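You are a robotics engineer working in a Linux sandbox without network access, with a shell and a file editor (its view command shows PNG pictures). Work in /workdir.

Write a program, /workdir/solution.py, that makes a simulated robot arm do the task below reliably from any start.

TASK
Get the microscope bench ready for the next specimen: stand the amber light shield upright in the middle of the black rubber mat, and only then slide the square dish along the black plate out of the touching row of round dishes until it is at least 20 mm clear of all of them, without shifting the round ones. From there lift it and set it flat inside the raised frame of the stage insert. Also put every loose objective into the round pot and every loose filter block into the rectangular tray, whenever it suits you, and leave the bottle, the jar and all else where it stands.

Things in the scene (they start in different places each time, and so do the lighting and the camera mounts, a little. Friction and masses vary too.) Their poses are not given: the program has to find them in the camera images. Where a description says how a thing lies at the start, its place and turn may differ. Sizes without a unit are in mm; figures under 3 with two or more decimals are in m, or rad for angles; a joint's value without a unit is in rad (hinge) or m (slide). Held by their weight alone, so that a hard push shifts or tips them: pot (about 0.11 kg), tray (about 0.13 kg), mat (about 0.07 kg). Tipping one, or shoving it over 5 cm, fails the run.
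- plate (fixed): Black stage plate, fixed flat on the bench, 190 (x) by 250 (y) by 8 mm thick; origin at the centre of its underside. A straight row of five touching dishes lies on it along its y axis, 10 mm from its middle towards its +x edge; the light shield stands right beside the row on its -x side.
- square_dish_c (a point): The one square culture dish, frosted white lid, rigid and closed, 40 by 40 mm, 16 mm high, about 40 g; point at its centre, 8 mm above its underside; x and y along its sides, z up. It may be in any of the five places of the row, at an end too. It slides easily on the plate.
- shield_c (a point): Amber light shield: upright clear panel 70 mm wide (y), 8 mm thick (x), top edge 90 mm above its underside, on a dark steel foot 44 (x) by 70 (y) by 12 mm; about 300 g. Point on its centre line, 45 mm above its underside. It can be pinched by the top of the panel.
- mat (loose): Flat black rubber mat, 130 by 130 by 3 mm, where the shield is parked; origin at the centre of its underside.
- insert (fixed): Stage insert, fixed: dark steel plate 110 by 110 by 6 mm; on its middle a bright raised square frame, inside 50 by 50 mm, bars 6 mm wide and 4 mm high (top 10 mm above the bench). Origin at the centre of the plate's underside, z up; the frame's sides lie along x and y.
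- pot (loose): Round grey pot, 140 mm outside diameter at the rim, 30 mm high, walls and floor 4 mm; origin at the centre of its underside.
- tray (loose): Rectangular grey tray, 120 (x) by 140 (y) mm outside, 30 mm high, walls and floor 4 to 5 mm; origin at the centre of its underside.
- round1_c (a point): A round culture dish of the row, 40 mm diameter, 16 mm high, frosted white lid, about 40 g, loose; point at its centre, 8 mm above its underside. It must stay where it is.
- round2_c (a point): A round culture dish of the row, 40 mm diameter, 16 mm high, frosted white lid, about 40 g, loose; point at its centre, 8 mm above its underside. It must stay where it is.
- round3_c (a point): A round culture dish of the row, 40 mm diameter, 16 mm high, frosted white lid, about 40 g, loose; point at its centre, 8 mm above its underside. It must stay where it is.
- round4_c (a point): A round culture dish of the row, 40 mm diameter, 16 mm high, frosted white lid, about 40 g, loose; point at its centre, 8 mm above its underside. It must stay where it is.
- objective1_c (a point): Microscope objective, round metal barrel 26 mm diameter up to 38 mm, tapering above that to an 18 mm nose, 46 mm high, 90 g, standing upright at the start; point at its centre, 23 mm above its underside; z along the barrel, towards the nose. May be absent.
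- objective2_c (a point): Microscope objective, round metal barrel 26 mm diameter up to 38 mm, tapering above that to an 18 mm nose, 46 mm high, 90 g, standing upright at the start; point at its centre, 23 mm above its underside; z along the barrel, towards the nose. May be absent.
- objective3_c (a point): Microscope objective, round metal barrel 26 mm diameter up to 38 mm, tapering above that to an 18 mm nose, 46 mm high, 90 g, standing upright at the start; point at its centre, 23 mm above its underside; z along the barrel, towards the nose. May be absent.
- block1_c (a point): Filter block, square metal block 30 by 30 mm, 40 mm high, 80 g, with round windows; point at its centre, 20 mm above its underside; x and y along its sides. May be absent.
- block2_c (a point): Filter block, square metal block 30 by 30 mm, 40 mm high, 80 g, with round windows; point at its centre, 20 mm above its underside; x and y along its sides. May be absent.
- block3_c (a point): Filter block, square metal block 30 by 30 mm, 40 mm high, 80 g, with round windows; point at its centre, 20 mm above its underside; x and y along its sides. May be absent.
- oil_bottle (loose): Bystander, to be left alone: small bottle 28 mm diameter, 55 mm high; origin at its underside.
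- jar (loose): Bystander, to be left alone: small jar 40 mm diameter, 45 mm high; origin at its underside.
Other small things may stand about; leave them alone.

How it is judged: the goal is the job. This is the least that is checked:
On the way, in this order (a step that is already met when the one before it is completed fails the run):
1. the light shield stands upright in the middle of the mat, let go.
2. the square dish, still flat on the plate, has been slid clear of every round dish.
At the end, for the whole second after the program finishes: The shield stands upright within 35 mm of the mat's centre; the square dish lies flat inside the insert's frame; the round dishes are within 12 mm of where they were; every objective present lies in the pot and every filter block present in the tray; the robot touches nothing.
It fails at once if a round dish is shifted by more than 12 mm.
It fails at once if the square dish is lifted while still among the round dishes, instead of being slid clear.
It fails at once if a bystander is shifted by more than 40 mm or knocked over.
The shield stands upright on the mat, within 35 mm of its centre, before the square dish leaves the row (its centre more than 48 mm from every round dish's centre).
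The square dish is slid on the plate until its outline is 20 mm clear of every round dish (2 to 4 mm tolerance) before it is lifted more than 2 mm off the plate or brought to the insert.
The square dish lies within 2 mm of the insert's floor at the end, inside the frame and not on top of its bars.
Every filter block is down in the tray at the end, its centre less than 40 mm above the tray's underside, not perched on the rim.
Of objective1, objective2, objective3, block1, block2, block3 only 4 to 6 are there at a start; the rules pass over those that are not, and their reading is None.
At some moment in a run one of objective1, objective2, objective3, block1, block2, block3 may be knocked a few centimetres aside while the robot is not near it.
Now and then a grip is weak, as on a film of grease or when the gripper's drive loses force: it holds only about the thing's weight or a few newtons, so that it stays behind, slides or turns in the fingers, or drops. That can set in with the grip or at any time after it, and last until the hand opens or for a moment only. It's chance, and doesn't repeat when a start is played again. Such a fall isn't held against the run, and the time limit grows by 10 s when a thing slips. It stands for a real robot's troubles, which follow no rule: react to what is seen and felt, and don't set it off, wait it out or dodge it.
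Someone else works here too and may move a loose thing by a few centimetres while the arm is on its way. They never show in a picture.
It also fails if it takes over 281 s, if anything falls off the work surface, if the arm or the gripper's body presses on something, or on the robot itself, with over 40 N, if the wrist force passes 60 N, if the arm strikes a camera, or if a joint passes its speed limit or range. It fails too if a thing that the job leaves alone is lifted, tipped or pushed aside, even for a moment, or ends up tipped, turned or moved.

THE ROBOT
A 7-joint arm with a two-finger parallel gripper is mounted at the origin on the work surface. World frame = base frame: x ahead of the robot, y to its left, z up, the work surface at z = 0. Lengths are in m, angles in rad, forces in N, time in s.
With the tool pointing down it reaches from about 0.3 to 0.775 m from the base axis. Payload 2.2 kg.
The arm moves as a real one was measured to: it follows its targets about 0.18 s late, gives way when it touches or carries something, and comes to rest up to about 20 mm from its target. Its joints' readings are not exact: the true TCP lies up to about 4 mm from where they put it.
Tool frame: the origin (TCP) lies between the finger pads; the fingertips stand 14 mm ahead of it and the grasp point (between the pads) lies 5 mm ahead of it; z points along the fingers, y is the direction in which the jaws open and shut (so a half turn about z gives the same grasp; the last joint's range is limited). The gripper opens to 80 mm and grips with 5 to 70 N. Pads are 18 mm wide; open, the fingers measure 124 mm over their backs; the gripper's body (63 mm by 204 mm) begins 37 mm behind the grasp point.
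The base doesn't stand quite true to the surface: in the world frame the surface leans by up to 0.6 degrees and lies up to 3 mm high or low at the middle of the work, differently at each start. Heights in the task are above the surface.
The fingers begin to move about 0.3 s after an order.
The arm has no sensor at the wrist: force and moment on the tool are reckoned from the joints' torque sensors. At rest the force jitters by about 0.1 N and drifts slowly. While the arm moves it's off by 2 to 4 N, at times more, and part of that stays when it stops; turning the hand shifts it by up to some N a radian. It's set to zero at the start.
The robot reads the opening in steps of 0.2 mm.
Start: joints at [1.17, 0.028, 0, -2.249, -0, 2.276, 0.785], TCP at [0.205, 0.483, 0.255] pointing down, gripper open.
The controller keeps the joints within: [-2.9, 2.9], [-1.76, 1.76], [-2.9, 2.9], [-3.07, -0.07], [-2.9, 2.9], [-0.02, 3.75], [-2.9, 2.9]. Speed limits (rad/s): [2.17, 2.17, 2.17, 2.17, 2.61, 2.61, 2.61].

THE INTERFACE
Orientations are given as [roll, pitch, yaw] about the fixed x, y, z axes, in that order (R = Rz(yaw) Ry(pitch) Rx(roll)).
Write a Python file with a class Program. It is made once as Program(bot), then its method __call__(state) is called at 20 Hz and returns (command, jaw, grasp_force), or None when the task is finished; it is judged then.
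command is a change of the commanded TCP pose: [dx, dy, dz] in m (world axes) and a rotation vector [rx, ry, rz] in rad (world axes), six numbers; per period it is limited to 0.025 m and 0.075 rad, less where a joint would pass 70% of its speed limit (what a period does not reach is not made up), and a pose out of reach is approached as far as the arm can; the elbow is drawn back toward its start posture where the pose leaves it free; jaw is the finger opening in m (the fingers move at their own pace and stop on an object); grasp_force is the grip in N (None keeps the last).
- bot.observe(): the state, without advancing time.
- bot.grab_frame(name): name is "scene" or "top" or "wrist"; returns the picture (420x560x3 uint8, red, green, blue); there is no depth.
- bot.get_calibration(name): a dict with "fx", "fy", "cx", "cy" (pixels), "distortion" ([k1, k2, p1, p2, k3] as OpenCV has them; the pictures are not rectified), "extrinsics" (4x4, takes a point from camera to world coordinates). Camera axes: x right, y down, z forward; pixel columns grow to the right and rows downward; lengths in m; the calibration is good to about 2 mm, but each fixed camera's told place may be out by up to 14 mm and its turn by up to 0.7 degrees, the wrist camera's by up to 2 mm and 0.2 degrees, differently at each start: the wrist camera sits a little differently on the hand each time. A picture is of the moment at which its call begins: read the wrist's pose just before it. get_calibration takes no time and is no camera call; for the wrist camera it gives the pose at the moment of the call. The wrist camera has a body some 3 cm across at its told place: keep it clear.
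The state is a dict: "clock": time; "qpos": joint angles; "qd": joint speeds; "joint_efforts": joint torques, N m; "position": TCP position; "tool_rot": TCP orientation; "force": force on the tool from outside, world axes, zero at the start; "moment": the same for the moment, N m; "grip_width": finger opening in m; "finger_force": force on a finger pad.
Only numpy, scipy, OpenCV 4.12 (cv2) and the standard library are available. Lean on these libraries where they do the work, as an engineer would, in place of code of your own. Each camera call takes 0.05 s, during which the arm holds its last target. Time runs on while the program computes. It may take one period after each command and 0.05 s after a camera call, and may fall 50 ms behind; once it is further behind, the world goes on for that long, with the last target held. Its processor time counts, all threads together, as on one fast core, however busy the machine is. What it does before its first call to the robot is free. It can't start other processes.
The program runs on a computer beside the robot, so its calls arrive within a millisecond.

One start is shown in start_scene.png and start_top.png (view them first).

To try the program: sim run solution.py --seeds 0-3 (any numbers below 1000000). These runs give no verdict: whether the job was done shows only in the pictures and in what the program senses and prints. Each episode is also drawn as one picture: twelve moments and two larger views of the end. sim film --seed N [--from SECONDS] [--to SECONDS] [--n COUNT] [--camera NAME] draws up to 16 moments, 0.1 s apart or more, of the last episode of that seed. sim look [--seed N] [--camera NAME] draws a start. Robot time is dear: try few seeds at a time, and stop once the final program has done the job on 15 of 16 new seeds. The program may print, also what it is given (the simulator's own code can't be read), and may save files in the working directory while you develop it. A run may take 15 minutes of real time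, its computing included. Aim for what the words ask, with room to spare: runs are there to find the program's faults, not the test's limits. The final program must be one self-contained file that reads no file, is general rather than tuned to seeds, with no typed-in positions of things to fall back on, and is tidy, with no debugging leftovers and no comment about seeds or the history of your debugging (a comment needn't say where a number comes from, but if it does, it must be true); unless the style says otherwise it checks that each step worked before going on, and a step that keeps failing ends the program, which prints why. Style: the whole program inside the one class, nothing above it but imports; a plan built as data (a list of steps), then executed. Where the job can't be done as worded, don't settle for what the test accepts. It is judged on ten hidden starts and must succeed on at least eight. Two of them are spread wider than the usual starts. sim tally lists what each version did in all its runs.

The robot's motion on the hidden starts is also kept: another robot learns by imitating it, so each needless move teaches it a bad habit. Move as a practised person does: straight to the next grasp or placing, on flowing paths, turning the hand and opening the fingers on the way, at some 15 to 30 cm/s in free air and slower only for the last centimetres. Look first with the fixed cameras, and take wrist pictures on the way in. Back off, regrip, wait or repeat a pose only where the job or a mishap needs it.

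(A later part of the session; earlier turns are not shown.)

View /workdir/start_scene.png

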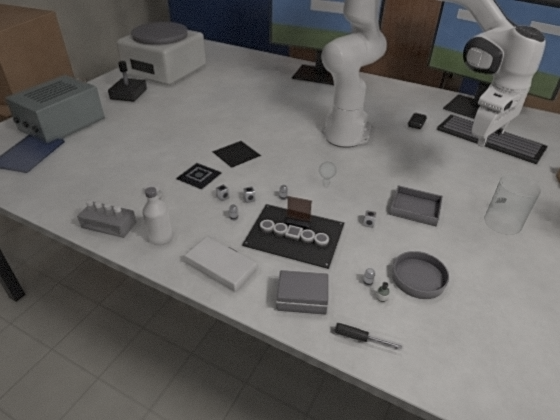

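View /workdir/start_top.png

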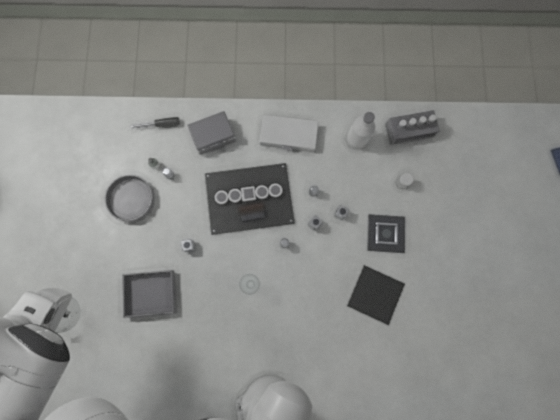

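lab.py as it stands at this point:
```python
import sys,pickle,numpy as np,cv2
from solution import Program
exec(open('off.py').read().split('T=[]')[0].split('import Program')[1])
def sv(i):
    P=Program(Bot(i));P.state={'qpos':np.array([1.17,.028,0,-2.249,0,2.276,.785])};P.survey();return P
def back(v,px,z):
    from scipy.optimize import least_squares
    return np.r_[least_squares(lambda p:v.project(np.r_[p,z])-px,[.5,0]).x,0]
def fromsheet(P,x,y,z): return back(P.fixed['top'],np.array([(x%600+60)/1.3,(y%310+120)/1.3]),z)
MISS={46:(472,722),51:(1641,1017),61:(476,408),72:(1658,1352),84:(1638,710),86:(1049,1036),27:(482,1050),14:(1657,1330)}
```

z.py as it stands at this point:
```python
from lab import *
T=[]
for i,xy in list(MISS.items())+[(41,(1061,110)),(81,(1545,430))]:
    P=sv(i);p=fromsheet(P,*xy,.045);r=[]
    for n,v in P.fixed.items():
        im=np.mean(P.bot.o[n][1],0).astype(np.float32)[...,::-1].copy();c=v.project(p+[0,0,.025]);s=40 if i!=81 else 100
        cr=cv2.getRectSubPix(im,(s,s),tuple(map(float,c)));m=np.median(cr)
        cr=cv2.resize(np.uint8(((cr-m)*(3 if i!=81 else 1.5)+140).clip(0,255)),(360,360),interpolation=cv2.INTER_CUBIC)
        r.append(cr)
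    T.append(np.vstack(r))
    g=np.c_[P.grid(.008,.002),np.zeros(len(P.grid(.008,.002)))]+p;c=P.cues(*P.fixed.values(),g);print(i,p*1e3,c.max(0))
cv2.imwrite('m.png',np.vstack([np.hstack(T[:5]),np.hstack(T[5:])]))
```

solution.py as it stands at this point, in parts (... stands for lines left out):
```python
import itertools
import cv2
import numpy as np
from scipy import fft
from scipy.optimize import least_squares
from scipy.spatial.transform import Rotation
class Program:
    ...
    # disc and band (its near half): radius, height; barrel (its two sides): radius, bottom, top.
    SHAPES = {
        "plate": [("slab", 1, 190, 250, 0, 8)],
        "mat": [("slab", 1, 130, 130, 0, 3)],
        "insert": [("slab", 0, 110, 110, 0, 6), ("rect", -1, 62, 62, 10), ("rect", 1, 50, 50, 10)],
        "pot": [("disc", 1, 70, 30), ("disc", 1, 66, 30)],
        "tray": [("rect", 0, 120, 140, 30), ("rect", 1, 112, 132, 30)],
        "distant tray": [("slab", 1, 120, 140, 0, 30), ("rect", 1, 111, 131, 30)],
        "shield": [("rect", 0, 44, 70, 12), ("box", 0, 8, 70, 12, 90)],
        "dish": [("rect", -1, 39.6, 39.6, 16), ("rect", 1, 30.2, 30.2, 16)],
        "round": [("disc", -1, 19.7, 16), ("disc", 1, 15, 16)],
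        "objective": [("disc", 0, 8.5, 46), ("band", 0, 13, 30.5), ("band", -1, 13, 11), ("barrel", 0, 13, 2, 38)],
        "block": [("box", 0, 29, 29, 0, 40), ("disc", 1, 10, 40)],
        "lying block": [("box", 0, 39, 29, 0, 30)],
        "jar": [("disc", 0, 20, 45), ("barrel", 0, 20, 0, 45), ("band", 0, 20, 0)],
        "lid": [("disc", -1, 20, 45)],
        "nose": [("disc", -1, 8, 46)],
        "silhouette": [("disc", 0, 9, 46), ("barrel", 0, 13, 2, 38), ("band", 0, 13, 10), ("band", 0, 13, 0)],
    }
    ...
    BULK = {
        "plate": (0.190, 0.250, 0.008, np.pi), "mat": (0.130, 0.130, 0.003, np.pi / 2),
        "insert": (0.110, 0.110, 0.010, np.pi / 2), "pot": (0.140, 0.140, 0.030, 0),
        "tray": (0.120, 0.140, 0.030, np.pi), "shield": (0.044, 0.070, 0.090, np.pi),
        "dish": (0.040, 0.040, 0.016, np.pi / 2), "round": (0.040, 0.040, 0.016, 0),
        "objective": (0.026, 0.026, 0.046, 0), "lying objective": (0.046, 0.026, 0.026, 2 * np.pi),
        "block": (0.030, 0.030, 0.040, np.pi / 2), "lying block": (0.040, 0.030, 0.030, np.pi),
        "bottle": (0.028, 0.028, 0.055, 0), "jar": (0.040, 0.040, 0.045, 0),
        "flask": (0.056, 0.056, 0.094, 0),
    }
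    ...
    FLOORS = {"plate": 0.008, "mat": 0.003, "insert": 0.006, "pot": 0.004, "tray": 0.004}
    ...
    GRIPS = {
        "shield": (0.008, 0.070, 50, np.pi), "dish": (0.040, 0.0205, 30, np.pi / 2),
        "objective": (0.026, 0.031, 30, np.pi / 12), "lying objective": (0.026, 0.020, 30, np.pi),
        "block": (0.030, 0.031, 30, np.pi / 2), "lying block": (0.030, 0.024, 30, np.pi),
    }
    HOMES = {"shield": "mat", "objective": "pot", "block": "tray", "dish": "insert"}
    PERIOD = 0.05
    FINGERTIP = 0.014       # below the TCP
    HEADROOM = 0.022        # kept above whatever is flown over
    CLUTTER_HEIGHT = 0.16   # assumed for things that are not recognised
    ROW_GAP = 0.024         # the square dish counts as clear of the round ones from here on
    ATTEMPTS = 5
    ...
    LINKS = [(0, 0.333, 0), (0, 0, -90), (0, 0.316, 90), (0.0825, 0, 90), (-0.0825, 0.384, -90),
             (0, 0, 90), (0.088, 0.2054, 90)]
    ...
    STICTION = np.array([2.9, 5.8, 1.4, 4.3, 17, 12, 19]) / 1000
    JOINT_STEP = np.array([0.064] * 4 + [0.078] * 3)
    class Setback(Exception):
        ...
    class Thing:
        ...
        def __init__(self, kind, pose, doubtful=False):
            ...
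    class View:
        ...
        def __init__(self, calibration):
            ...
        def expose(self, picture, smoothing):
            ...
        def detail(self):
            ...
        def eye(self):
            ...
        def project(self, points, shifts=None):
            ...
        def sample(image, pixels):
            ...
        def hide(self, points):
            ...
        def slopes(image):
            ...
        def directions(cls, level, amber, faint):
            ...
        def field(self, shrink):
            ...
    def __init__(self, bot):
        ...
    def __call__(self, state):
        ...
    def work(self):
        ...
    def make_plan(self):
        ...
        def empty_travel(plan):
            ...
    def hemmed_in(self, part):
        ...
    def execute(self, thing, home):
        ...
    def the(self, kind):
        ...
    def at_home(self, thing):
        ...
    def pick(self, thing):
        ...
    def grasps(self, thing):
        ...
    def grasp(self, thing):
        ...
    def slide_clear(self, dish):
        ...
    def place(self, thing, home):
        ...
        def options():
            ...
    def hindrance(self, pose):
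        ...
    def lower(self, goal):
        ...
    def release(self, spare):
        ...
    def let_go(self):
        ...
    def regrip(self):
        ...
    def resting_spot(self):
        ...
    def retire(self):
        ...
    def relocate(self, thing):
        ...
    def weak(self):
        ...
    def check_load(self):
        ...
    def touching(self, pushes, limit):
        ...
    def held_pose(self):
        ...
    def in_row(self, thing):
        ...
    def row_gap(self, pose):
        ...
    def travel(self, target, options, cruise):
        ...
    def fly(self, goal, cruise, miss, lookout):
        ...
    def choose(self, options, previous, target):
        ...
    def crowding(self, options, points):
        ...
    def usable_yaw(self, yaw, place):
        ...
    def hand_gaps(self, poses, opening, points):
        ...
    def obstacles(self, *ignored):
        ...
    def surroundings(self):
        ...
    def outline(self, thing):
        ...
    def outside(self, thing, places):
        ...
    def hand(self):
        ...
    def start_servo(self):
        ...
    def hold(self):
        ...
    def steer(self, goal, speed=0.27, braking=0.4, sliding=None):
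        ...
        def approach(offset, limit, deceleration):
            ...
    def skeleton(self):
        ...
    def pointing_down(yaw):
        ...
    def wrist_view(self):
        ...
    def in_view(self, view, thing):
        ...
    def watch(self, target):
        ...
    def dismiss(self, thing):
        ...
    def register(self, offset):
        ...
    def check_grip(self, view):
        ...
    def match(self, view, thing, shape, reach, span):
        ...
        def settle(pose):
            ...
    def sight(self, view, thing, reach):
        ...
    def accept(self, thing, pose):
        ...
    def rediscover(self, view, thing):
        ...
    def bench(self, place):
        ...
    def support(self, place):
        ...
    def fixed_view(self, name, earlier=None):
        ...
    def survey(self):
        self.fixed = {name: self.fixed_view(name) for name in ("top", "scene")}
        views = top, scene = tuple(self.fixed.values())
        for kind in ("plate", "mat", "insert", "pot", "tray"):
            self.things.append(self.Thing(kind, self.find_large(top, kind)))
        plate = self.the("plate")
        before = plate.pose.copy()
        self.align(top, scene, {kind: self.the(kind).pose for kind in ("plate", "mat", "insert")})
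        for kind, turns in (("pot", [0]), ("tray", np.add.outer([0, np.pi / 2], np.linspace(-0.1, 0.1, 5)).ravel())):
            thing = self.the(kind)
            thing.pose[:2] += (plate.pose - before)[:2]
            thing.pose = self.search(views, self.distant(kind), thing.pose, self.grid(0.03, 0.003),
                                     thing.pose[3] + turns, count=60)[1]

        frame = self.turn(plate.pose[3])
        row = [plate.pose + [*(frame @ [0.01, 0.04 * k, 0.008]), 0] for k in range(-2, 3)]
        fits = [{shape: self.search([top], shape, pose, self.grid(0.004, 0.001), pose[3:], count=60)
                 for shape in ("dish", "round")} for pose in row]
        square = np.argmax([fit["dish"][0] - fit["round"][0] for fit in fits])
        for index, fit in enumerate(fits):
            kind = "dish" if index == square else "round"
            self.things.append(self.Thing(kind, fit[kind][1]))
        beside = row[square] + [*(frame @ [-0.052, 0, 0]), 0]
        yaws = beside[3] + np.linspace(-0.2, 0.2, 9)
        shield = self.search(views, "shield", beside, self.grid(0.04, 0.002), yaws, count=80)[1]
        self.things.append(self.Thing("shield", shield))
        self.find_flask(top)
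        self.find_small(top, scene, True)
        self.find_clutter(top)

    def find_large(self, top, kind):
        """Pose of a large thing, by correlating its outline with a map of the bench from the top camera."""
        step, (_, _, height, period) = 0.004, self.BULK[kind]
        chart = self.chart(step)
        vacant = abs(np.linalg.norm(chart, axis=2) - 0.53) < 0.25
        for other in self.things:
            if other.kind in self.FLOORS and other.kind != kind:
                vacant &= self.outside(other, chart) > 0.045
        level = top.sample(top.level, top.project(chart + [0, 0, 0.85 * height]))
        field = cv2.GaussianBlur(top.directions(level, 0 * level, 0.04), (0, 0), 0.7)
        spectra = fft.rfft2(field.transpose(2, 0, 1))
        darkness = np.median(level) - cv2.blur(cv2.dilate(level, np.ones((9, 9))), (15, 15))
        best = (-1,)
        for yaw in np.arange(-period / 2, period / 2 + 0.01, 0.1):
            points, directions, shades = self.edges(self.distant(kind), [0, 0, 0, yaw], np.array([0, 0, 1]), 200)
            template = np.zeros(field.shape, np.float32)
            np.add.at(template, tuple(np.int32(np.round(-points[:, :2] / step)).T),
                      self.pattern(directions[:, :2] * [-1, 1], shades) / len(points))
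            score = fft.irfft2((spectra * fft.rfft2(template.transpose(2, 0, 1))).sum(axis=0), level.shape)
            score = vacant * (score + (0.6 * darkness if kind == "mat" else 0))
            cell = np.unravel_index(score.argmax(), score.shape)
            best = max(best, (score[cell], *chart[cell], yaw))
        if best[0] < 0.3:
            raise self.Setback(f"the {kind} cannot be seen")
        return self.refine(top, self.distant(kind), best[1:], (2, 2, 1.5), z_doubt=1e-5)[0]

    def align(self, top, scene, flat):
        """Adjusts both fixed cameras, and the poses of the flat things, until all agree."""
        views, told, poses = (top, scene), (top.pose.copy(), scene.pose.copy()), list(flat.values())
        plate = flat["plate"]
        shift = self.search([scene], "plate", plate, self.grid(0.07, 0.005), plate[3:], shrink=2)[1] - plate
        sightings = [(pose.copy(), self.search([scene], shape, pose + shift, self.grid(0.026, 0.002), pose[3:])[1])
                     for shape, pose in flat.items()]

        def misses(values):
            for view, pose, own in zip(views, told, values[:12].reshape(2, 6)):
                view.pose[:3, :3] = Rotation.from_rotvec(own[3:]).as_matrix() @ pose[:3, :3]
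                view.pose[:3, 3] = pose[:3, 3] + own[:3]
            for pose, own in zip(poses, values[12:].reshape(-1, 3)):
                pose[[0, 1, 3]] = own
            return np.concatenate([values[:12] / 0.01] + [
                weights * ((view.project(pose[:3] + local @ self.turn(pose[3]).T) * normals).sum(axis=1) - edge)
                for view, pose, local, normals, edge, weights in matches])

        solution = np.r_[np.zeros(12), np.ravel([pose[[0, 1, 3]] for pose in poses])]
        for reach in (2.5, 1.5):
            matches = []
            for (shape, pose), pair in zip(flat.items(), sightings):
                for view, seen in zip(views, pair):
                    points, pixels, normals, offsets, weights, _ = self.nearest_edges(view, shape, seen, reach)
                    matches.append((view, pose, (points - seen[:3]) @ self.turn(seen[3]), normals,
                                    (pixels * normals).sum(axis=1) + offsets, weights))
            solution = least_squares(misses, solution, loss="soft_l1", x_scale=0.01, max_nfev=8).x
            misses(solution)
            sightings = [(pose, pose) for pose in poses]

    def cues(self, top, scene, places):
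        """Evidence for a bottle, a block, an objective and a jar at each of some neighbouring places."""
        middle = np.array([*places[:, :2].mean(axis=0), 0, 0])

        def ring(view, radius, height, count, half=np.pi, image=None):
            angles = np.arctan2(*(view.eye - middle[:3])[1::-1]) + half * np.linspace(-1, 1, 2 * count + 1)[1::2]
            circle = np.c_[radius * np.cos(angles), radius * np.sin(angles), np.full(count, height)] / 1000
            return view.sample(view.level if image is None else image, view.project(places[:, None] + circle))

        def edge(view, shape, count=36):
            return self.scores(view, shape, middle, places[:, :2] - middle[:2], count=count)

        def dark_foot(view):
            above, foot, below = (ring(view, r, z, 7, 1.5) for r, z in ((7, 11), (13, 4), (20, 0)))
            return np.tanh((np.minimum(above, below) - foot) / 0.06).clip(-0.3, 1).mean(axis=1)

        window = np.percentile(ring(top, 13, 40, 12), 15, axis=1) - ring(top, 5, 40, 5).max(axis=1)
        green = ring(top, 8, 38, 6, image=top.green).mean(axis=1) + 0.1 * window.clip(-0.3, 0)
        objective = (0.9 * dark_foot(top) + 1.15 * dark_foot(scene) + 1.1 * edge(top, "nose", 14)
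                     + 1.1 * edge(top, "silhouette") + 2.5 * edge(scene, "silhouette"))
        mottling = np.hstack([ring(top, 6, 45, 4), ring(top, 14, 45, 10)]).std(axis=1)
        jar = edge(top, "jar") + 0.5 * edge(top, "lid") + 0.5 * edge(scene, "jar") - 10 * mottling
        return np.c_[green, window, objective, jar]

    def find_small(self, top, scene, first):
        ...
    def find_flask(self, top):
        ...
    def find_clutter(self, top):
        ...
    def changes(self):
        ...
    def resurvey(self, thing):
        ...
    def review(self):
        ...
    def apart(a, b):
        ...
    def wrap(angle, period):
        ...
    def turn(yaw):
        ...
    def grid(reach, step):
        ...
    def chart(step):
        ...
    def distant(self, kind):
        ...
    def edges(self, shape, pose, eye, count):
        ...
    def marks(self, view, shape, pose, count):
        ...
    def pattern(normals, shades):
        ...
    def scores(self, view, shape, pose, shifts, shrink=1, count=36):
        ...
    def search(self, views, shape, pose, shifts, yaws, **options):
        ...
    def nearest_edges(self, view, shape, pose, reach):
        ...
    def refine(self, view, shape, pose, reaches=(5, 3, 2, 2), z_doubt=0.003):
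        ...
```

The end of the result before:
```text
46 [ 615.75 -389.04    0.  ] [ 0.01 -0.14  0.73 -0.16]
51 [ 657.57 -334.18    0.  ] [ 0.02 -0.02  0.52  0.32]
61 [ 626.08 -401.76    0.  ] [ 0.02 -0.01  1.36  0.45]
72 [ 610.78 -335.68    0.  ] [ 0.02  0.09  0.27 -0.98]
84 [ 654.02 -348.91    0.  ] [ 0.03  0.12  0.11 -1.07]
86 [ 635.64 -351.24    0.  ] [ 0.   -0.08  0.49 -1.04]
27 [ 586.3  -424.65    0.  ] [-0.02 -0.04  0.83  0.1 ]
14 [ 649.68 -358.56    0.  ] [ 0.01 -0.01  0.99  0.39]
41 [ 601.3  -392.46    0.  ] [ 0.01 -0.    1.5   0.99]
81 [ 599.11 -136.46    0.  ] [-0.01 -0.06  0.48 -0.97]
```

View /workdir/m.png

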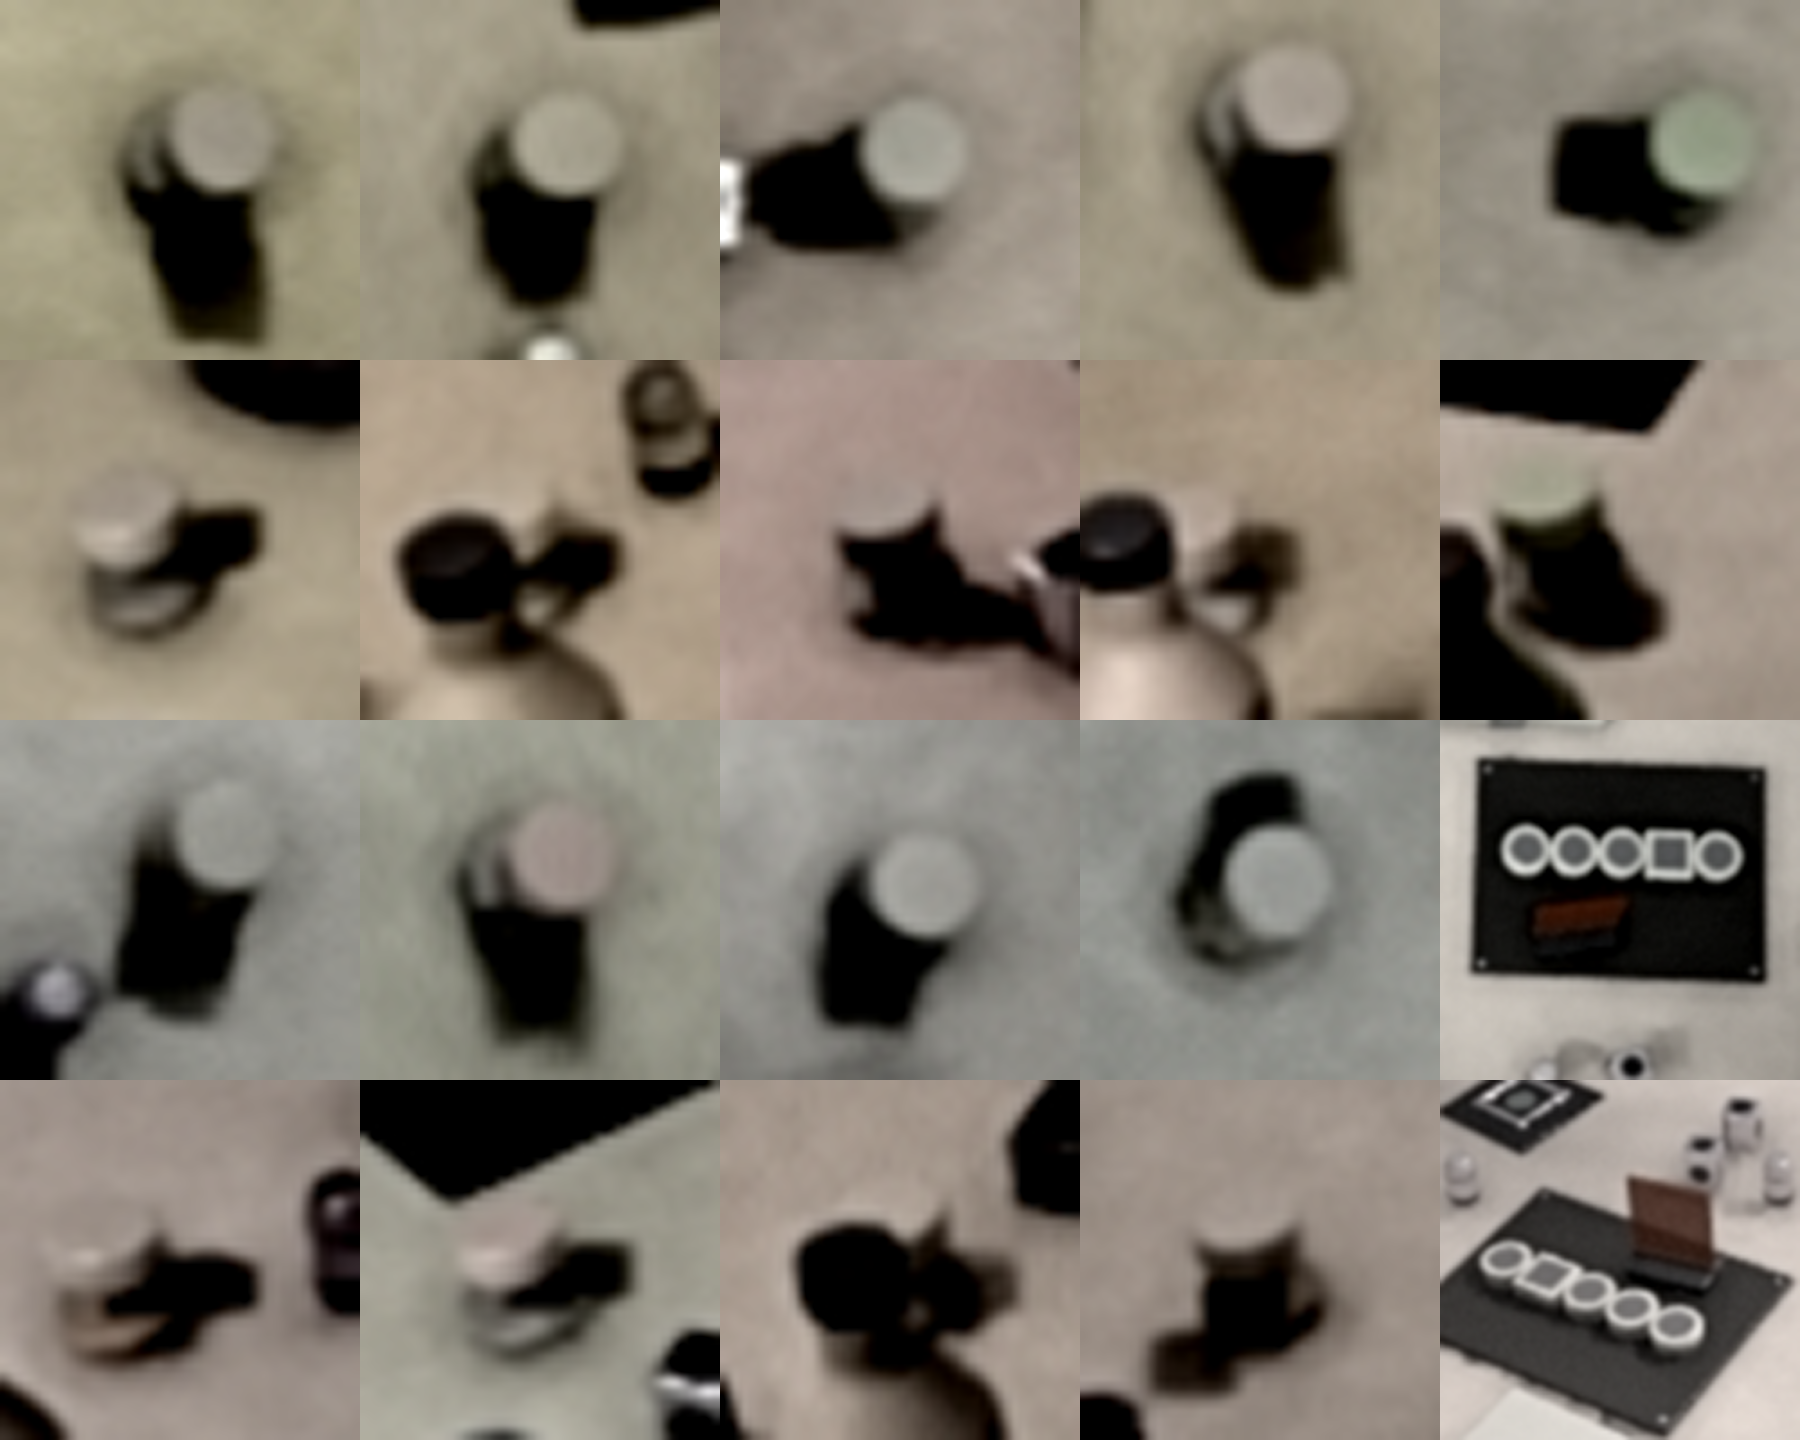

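```bash
cd /workdir && cp solution.py v10.py && cat > z.py <<'E'
from lab import *
from multiprocessing import Pool
def f(i):
    P=sv(i);o={}
    for t in P.things:o.setdefault(t.kind+'?'*t.doubtful,[]).append(t.pose)
    if i in MISS:o['jar']=[np.r_[fromsheet(P,*MISS[i],.045),0]]
    return o
pickle.dump(Pool(4).map(f,range(109)),open('ref.pkl','wb'))
E
OMP_NUM_THREADS=1 python3 z.py; python3 - <<'E'
s=open('/workdir/solution.py').read()
def rep(a,b,n=1):
    global s
    assert s.count(a)==n,(s.count(a),a)
    s=s.replace(a,b)
a=s.index('        for kind in ("plate", "mat", "insert", "pot", "tray"):\n            self.things.append');b=s.index('        frame = self.turn(plate.pose[3])\n        row =')
s=s[:a]+'''        for kind in ("plate", "mat", "insert"):
            self.things.append(self.Thing(kind, self.find_large(top, kind)[0]))
        self.align(top, scene, {thing.kind: thing.pose for thing in self.things})
        for kind, turns in (("pot", [0]), ("tray", np.add.outer([0, np.pi / 2], np.linspace(-0.1, 0.1, 5)).ravel())):
            fits = [self.search(views, self.distant(kind), pose, self.grid(0.018, 0.003), pose[3] + turns, count=60)
                    for pose in self.find_large(top, kind)]
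            self.dbg=[(round(float(f[0]),2),(f[1][:2]*1e3).round().tolist()) for f in fits]
            self.things.append(self.Thing(kind, max(fits, key=lambda fit: fit[0])[1]))

        plate = self.the("plate")
'''+s[b:]
a=s.index('        beside = row[square]');b=s.index('        self.things.append(self.Thing("shield", shield))')
s=s[:a]+'''        beside = np.mgrid[-0.08:-0.043:0.002, -0.11:0.111:0.002].reshape(2, -1).T @ frame[:2, :2].T
        shield = self.search(views, "shield", row[2], beside, plate.pose[3] + np.linspace(-0.3, 0.3, 11), count=80)[1]
'''+s[b:]
a=s.index('    def find_large(');b=s.index('    def align(')
s=s[:a]+'''    def find_large(self, top, kind):
        """Likely poses of a large thing, best first, by correlating its outline with a top view of the bench."""
        step, (_, _, height, period) = 0.004, self.BULK[kind]
        chart = self.chart(step)
        pixels = top.project(chart + [0, 0, 0.85 * height])
        level, free = top.sample(top.level, pixels), top.sample(top.free, pixels)
        vacant = (abs(np.linalg.norm(chart, axis=2) - 0.53) < 0.25) & (cv2.erode(free, np.ones((21, 21))) > 0.99)
        for other in self.things:
            vacant &= self.outside(other, chart) > 0.045
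        field = cv2.GaussianBlur(top.directions(level, 0 * level, 0.04), (0, 0), 0.7)
        spectra = fft.rfft2(field.transpose(2, 0, 1))
        yaws, table = np.arange(-period / 2, period / 2 + 0.01, 0.1), []
        for yaw in yaws:
            points, directions, shades = self.edges(self.distant(kind), [0, 0, 0, yaw], np.array([0, 0, 1]), 200)
            template = np.zeros(field.shape, np.float32)
            np.add.at(template, tuple(np.int32(np.round(-points[:, :2] / step)).T),
                      self.pattern(directions[:, :2] * [-1, 1], shades) / len(points))
            table.append(fft.irfft2((spectra * fft.rfft2(template.transpose(2, 0, 1))).sum(axis=0), level.shape))
        darkness = np.median(level) - cv2.blur(cv2.dilate(level, np.ones((9, 9))), (15, 15))
        scores = vacant * (np.max(table, axis=0) + (0.6 * darkness if kind == "mat" else 0))
        poses, least = [], max(0.25, 0.6 * scores.max())
        while len(poses) < 3 and scores.max() > least:
            cell = np.unravel_index(scores.argmax(), scores.shape)
            pose = [*chart[cell], yaws[np.argmax([layer[cell] for layer in table])]]
            poses.append(self.refine(top, self.distant(kind), pose, (2, 2, 1.5), z_doubt=1e-5)[0])
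            scores[np.linalg.norm(chart - chart[cell], axis=2) < 0.1] = 0
        if not poses:
            raise self.Setback(f"the {kind} cannot be seen")
        return poses

'''+s[b:]
rep('''        jar = edge(top, "jar") + 0.5 * edge(top, "lid") + 0.5 * edge(scene, "jar") - 10 * mottling
''','''        rim = np.tanh((ring(top, 15, 45, 16) - ring(top, 24, 45, 16)) / 0.03).mean(axis=1)
        jar = edge(top, "jar") + 0.5 * edge(top, "lid") + 0.5 * edge(scene, "jar") - 10 * mottling
        self.J = getattr(self,'J',[]) + [np.c_[places[:,:2],edge(top, "jar"),edge(top, "lid"),edge(scene, "jar"),mottling,rim,np.tanh((ring(top, 15, 45, 16) - ring(top, 24, 45, 16)) / 0.015).mean(axis=1),objective]]
''')
open('/workdir/solution.py','w').write(s)
E
cat > chk.py <<'E'
from lab import *
from multiprocessing import Pool
REF=pickle.load(open('ref.pkl','rb'))
def f(i):
    P=sv(i);o={};m=[]
    for t in P.things:o.setdefault(t.kind+'?'*t.doubtful,[]).append(t.pose)
    for k in set(o)|set(REF[i]):
        A,B=o.get(k,[]),REF[i].get(k,[])
        for s,X,Y in(('+',A,B),('-',B,A)):
            for p in X:
                if min([P.apart(p,q) for q in Y]+[1])>.012:m.append(s+k+str((p[:2]*1e3).round().astype(int)))
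    return m,getattr(P,'dbg',None),np.vstack(getattr(P,'J',[0]))
R=Pool(4).map(f,range(len(REF)))
for i,(m,d,J) in enumerate(R):
    if m or(d and len(d)>1 and sorted(x[0] for x in d)[-1]-sorted(x[0] for x in d)[-2]<.15):print(i,*m,d)
pickle.dump([r[2] for r in R],open('J.pkl','wb'))
E
OMP_NUM_THREADS=1 python3 chk.py
```

```text
25 +tray[ 562 -386] -tray[ 566 -401] [(0.48, [562.0, -386.0])]
27 +jar[768  54] -jar[ 586 -425] [(0.63, [397.0, 493.0]), (0.18, [728.0, 214.0])]
28 +tray[ 413 -471] -tray[ 417 -486] [(0.47, [413.0, -471.0])]
29 +tray[332 295] -tray[342 304] [(0.44, [332.0, 295.0])]
34 +tray[ 399 -410] -tray[ 400 -423] [(0.44, [399.0, -410.0])]
40 +tray[492 491] -tray[497 475] +jar[ 708 -488] -jar[ 715 -501] +flask[312  76] -flask[318  64] +round[ 630 -162] +round[ 634 -121] +round[637 -81] +round[640 -41] -round[ 636 -175] -round[ 639 -133] -round[643 -94] -round[646 -54] +plate[627 -80] -plate[633 -93] +mat[339 349] -mat[-47568  68062] +insert[ 419 -351] -insert[ 425 -364] +block[463  64] +block[434 147] -block[469  50] -block[439 132] +shield[585  18] -shield[593   6] +pot[ 577 -401] -pot[ 582 -415] +bottle[675 417] -bottle[678 402] +objective[605 117] +objective[ 425 -248] -objective[610 102] -objective[ 433 -261] +dish[644  -1] -dish[649 -13] [(0.91, [492.0, 491.0])]
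46 +jar[465  42] -jar[ 616 -389] [(0.8, [418.0, 143.0])]
48 +tray[506 454] -tray[745 218] -block?[561 496] [(0.55, [745.0, 218.0]), (0.76, [506.0, 454.0])]
49 +mat[418 174] -mat[124 788] [(0.83, [472.0, 360.0])]
51 -jar[ 658 -334] [(0.77, [458.0, -420.0]), (0.52, [767.0, 214.0])]
61 +jar[768  42] -jar[ 626 -402] [(0.75, [314.0, 288.0])]
72 +jar[758  64] -jar[ 611 -336] [(0.54, [762.0, 188.0]), (0.73, [371.0, -470.0])]
79 [(0.56, [757.0, 161.0]), (0.48, [293.0, 303.0])]
81 +tray[450 481] -tray[441 493] +shield[576 -97] -shield[ 623 -195] [(0.53, [450.0, 481.0]), (-0.0, [128.0, -722.0])]
83 [(0.57, [754.0, 168.0]), (0.63, [311.0, 265.0])]
84 +jar[760  14] -jar[ 654 -349] [(0.7, [451.0, 469.0])]
86 +jar[525 144] -jar[ 636 -351] [(0.68, [304.0, -342.0])]
95 [(0.72, [454.0, 367.0]), (0.64, [754.0, 199.0])]
106 +tray[439 398] -tray[434 409] [(0.46, [439.0, 398.0])]
```

```bash
cd /workdir && sed -i 's/pose, self.grid(0.018, 0.003), pose\[3\] + turns/pose, self.grid(0.03, 0.003), pose[3] + turns/' solution.py && cat > z.py <<'E'
from lab import *
from multiprocessing import Pool
REF=pickle.load(open('ref.pkl','rb'))
REF[48]['tray']=[np.array([.506,.454])];REF[79]['tray']=[np.array([.293,.303])]
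def f(i):
    P=sv(i);top,scene=views=tuple(P.fixed.values());P.things=P.things[:4];o=[]
    P.SHAPES=dict(P.SHAPES,a=[("rect",1,111,131,30)],b=[("slab",1,120,140,0,30)],c=[("rect",-1,118,138,30),("rect",1,113,133,30)])
    for pose in P.find_large(top,'tray'):
        s,p=P.search(views,'distant tray',pose,P.grid(.03,.003),pose[3]+np.add.outer([0, np.pi / 2], np.linspace(-0.1, 0.1, 5)).ravel(),count=60)
        z=P.grid(.002,.001)
        g=np.mgrid[-.05:.051:.005,-.06:.061:.005,0:1].reshape(3,-1).T@P.turn(p[3]).T+p[:3]+[0,0,.03]
        L=[v.sample(v.level,v.project(g)[None])[0] for v in views]
        o.append((i,P.apart(p,REF[i]['tray'][0])<.04,s,*[P.scores(v,k,p,z,count=60).max() for v in views for k in 'ab'],*[l.std() for l in L],np.hypot(*p[:2])))
    return o
A=np.array(sum(Pool(4).map(f,range(109)),[]),float);np.set_printoptions(precision=2,suppress=True,linewidth=200)
T=A[A[:,1]==1];F=A[A[:,1]==0];print(len(T),len(F));print(np.percentile(T,[0,3,10,50,100],axis=0));print(F[np.argsort(-F[:,2])[:14]]);print(T[np.argsort(T[:,2])[:8]])
J=pickle.load(open('J.pkl','rb'))
for w in([1,.5,.5,-10,0,0],[1,.5,.5,-10,.5,0],[.5,0,.3,-10,1,0],[.3,0,.2,-10,0,1],[0,0,0,-10,0,1],[.3,0,0,-5,0,1],[.5,0,.5,-20,0,1]):
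    t=[];b=[]
    for i,j in enumerate(J):
        s=j[:,2:8]@w;d=np.linalg.norm(j[:,:2]-REF[i]['jar'][0][:2],axis=1);lim=.03 if i==40 else .015
        far=d>.04
        for k in('objective','objective?','block','flask'):
            for p in REF[i].get(k,[]):far&=np.linalg.norm(j[:,:2]-p[:2],axis=1)>.038
        t.append(s[d<lim].max(initial=-9));b.append(s[far].max())
    t=np.array(t);b=np.array(b);print(w,'true',np.sort(t)[:6],np.argsort(t)[:6],'false',np.sort(b)[-4:],'wrong',np.where(t<b)[0])
E
OMP_NUM_THREADS=1 python3 z.py
```

```text
109 30
[[  0.     1.     0.51   0.27   0.42   0.45   0.68   0.06   0.08   0.41]
 [  3.24   1.     0.63   0.47   0.65   0.55   0.77   0.08   0.1    0.42]
 [ 10.8    1.     0.67   0.5    0.72   0.57   0.84   0.09   0.12   0.43]
 [ 54.     1.     0.77   0.74   0.85   0.7    0.94   0.15   0.18   0.59]
 [108.     1.     0.91   0.94   0.96   0.89   0.98   0.31   0.44   0.73]]
[[ 95.     0.     0.64   0.72   0.7    0.58   0.69   0.18   0.05   0.78]
 [ 83.     0.     0.57   0.59   0.49   0.75   0.64   0.15   0.08   0.77]
 [ 51.     0.     0.56   0.66   0.44   0.57   0.69   0.13   0.08   0.8 ]
 [ 18.     0.     0.56   0.72   0.6    0.52   0.6    0.06   0.12   0.76]
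 [ 79.     0.     0.56   0.63   0.64   0.46   0.55   0.13   0.08   0.77]
 [ 48.     0.     0.55   0.76   0.51   0.37   0.67   0.11   0.07   0.78]
 [ 69.     0.     0.54   0.66   0.5    0.41   0.72   0.05   0.12   0.78]
 [ 72.     0.     0.54   0.73   0.45   0.36   0.67   0.12   0.06   0.78]
 [ 22.     0.     0.53   0.52   0.51   0.69   0.52   0.2    0.07   0.8 ]
 [ 37.     0.     0.53   0.57   0.51   0.45   0.66   0.06   0.1    0.78]
 [  7.     0.     0.51   0.7    0.48   0.45   0.51   0.2    0.08   0.78]
 [ 53.     0.     0.48   0.68   0.49   0.34   0.41   0.07   0.12   0.78]
 [  9.     0.     0.3    0.56   0.46   0.     0.16   0.12   0.05   0.77]
 [100.     0.     0.3    0.36   0.5   -0.01   0.33   0.18   0.08   0.78]]
[[28.    1.    0.51  0.59  0.42  0.45  0.68  0.16  0.11  0.63]
 [94.    1.    0.53  0.27  0.65  0.55  0.82  0.11  0.11  0.49]
 [29.    1.    0.6   0.37  0.77  0.6   0.86  0.18  0.13  0.46]
 [27.    1.    0.63  0.56  0.75  0.7   0.76  0.17  0.11  0.63]
 [58.    1.    0.64  0.52  0.75  0.56  0.83  0.09  0.37  0.42]
 [34.    1.    0.66  0.5   0.79  0.64  0.89  0.1   0.12  0.58]
 [79.    1.    0.67  0.59  0.67  0.74  0.76  0.24  0.14  0.43]
 [90.    1.    0.67  0.5   0.79  0.54  0.94  0.16  0.24  0.43]]
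Traceback (most recent call last):
  File "/workdir/z.py", line 21, in <module>
    s=j[:,2:8]@w;d=np.linalg.norm(j[:,:2]-REF[i]['jar'][0][:2],axis=1);lim=.03 if i==40 else .015
                                          ~~~~~~^^^^^^^
KeyError: 'jar'
```

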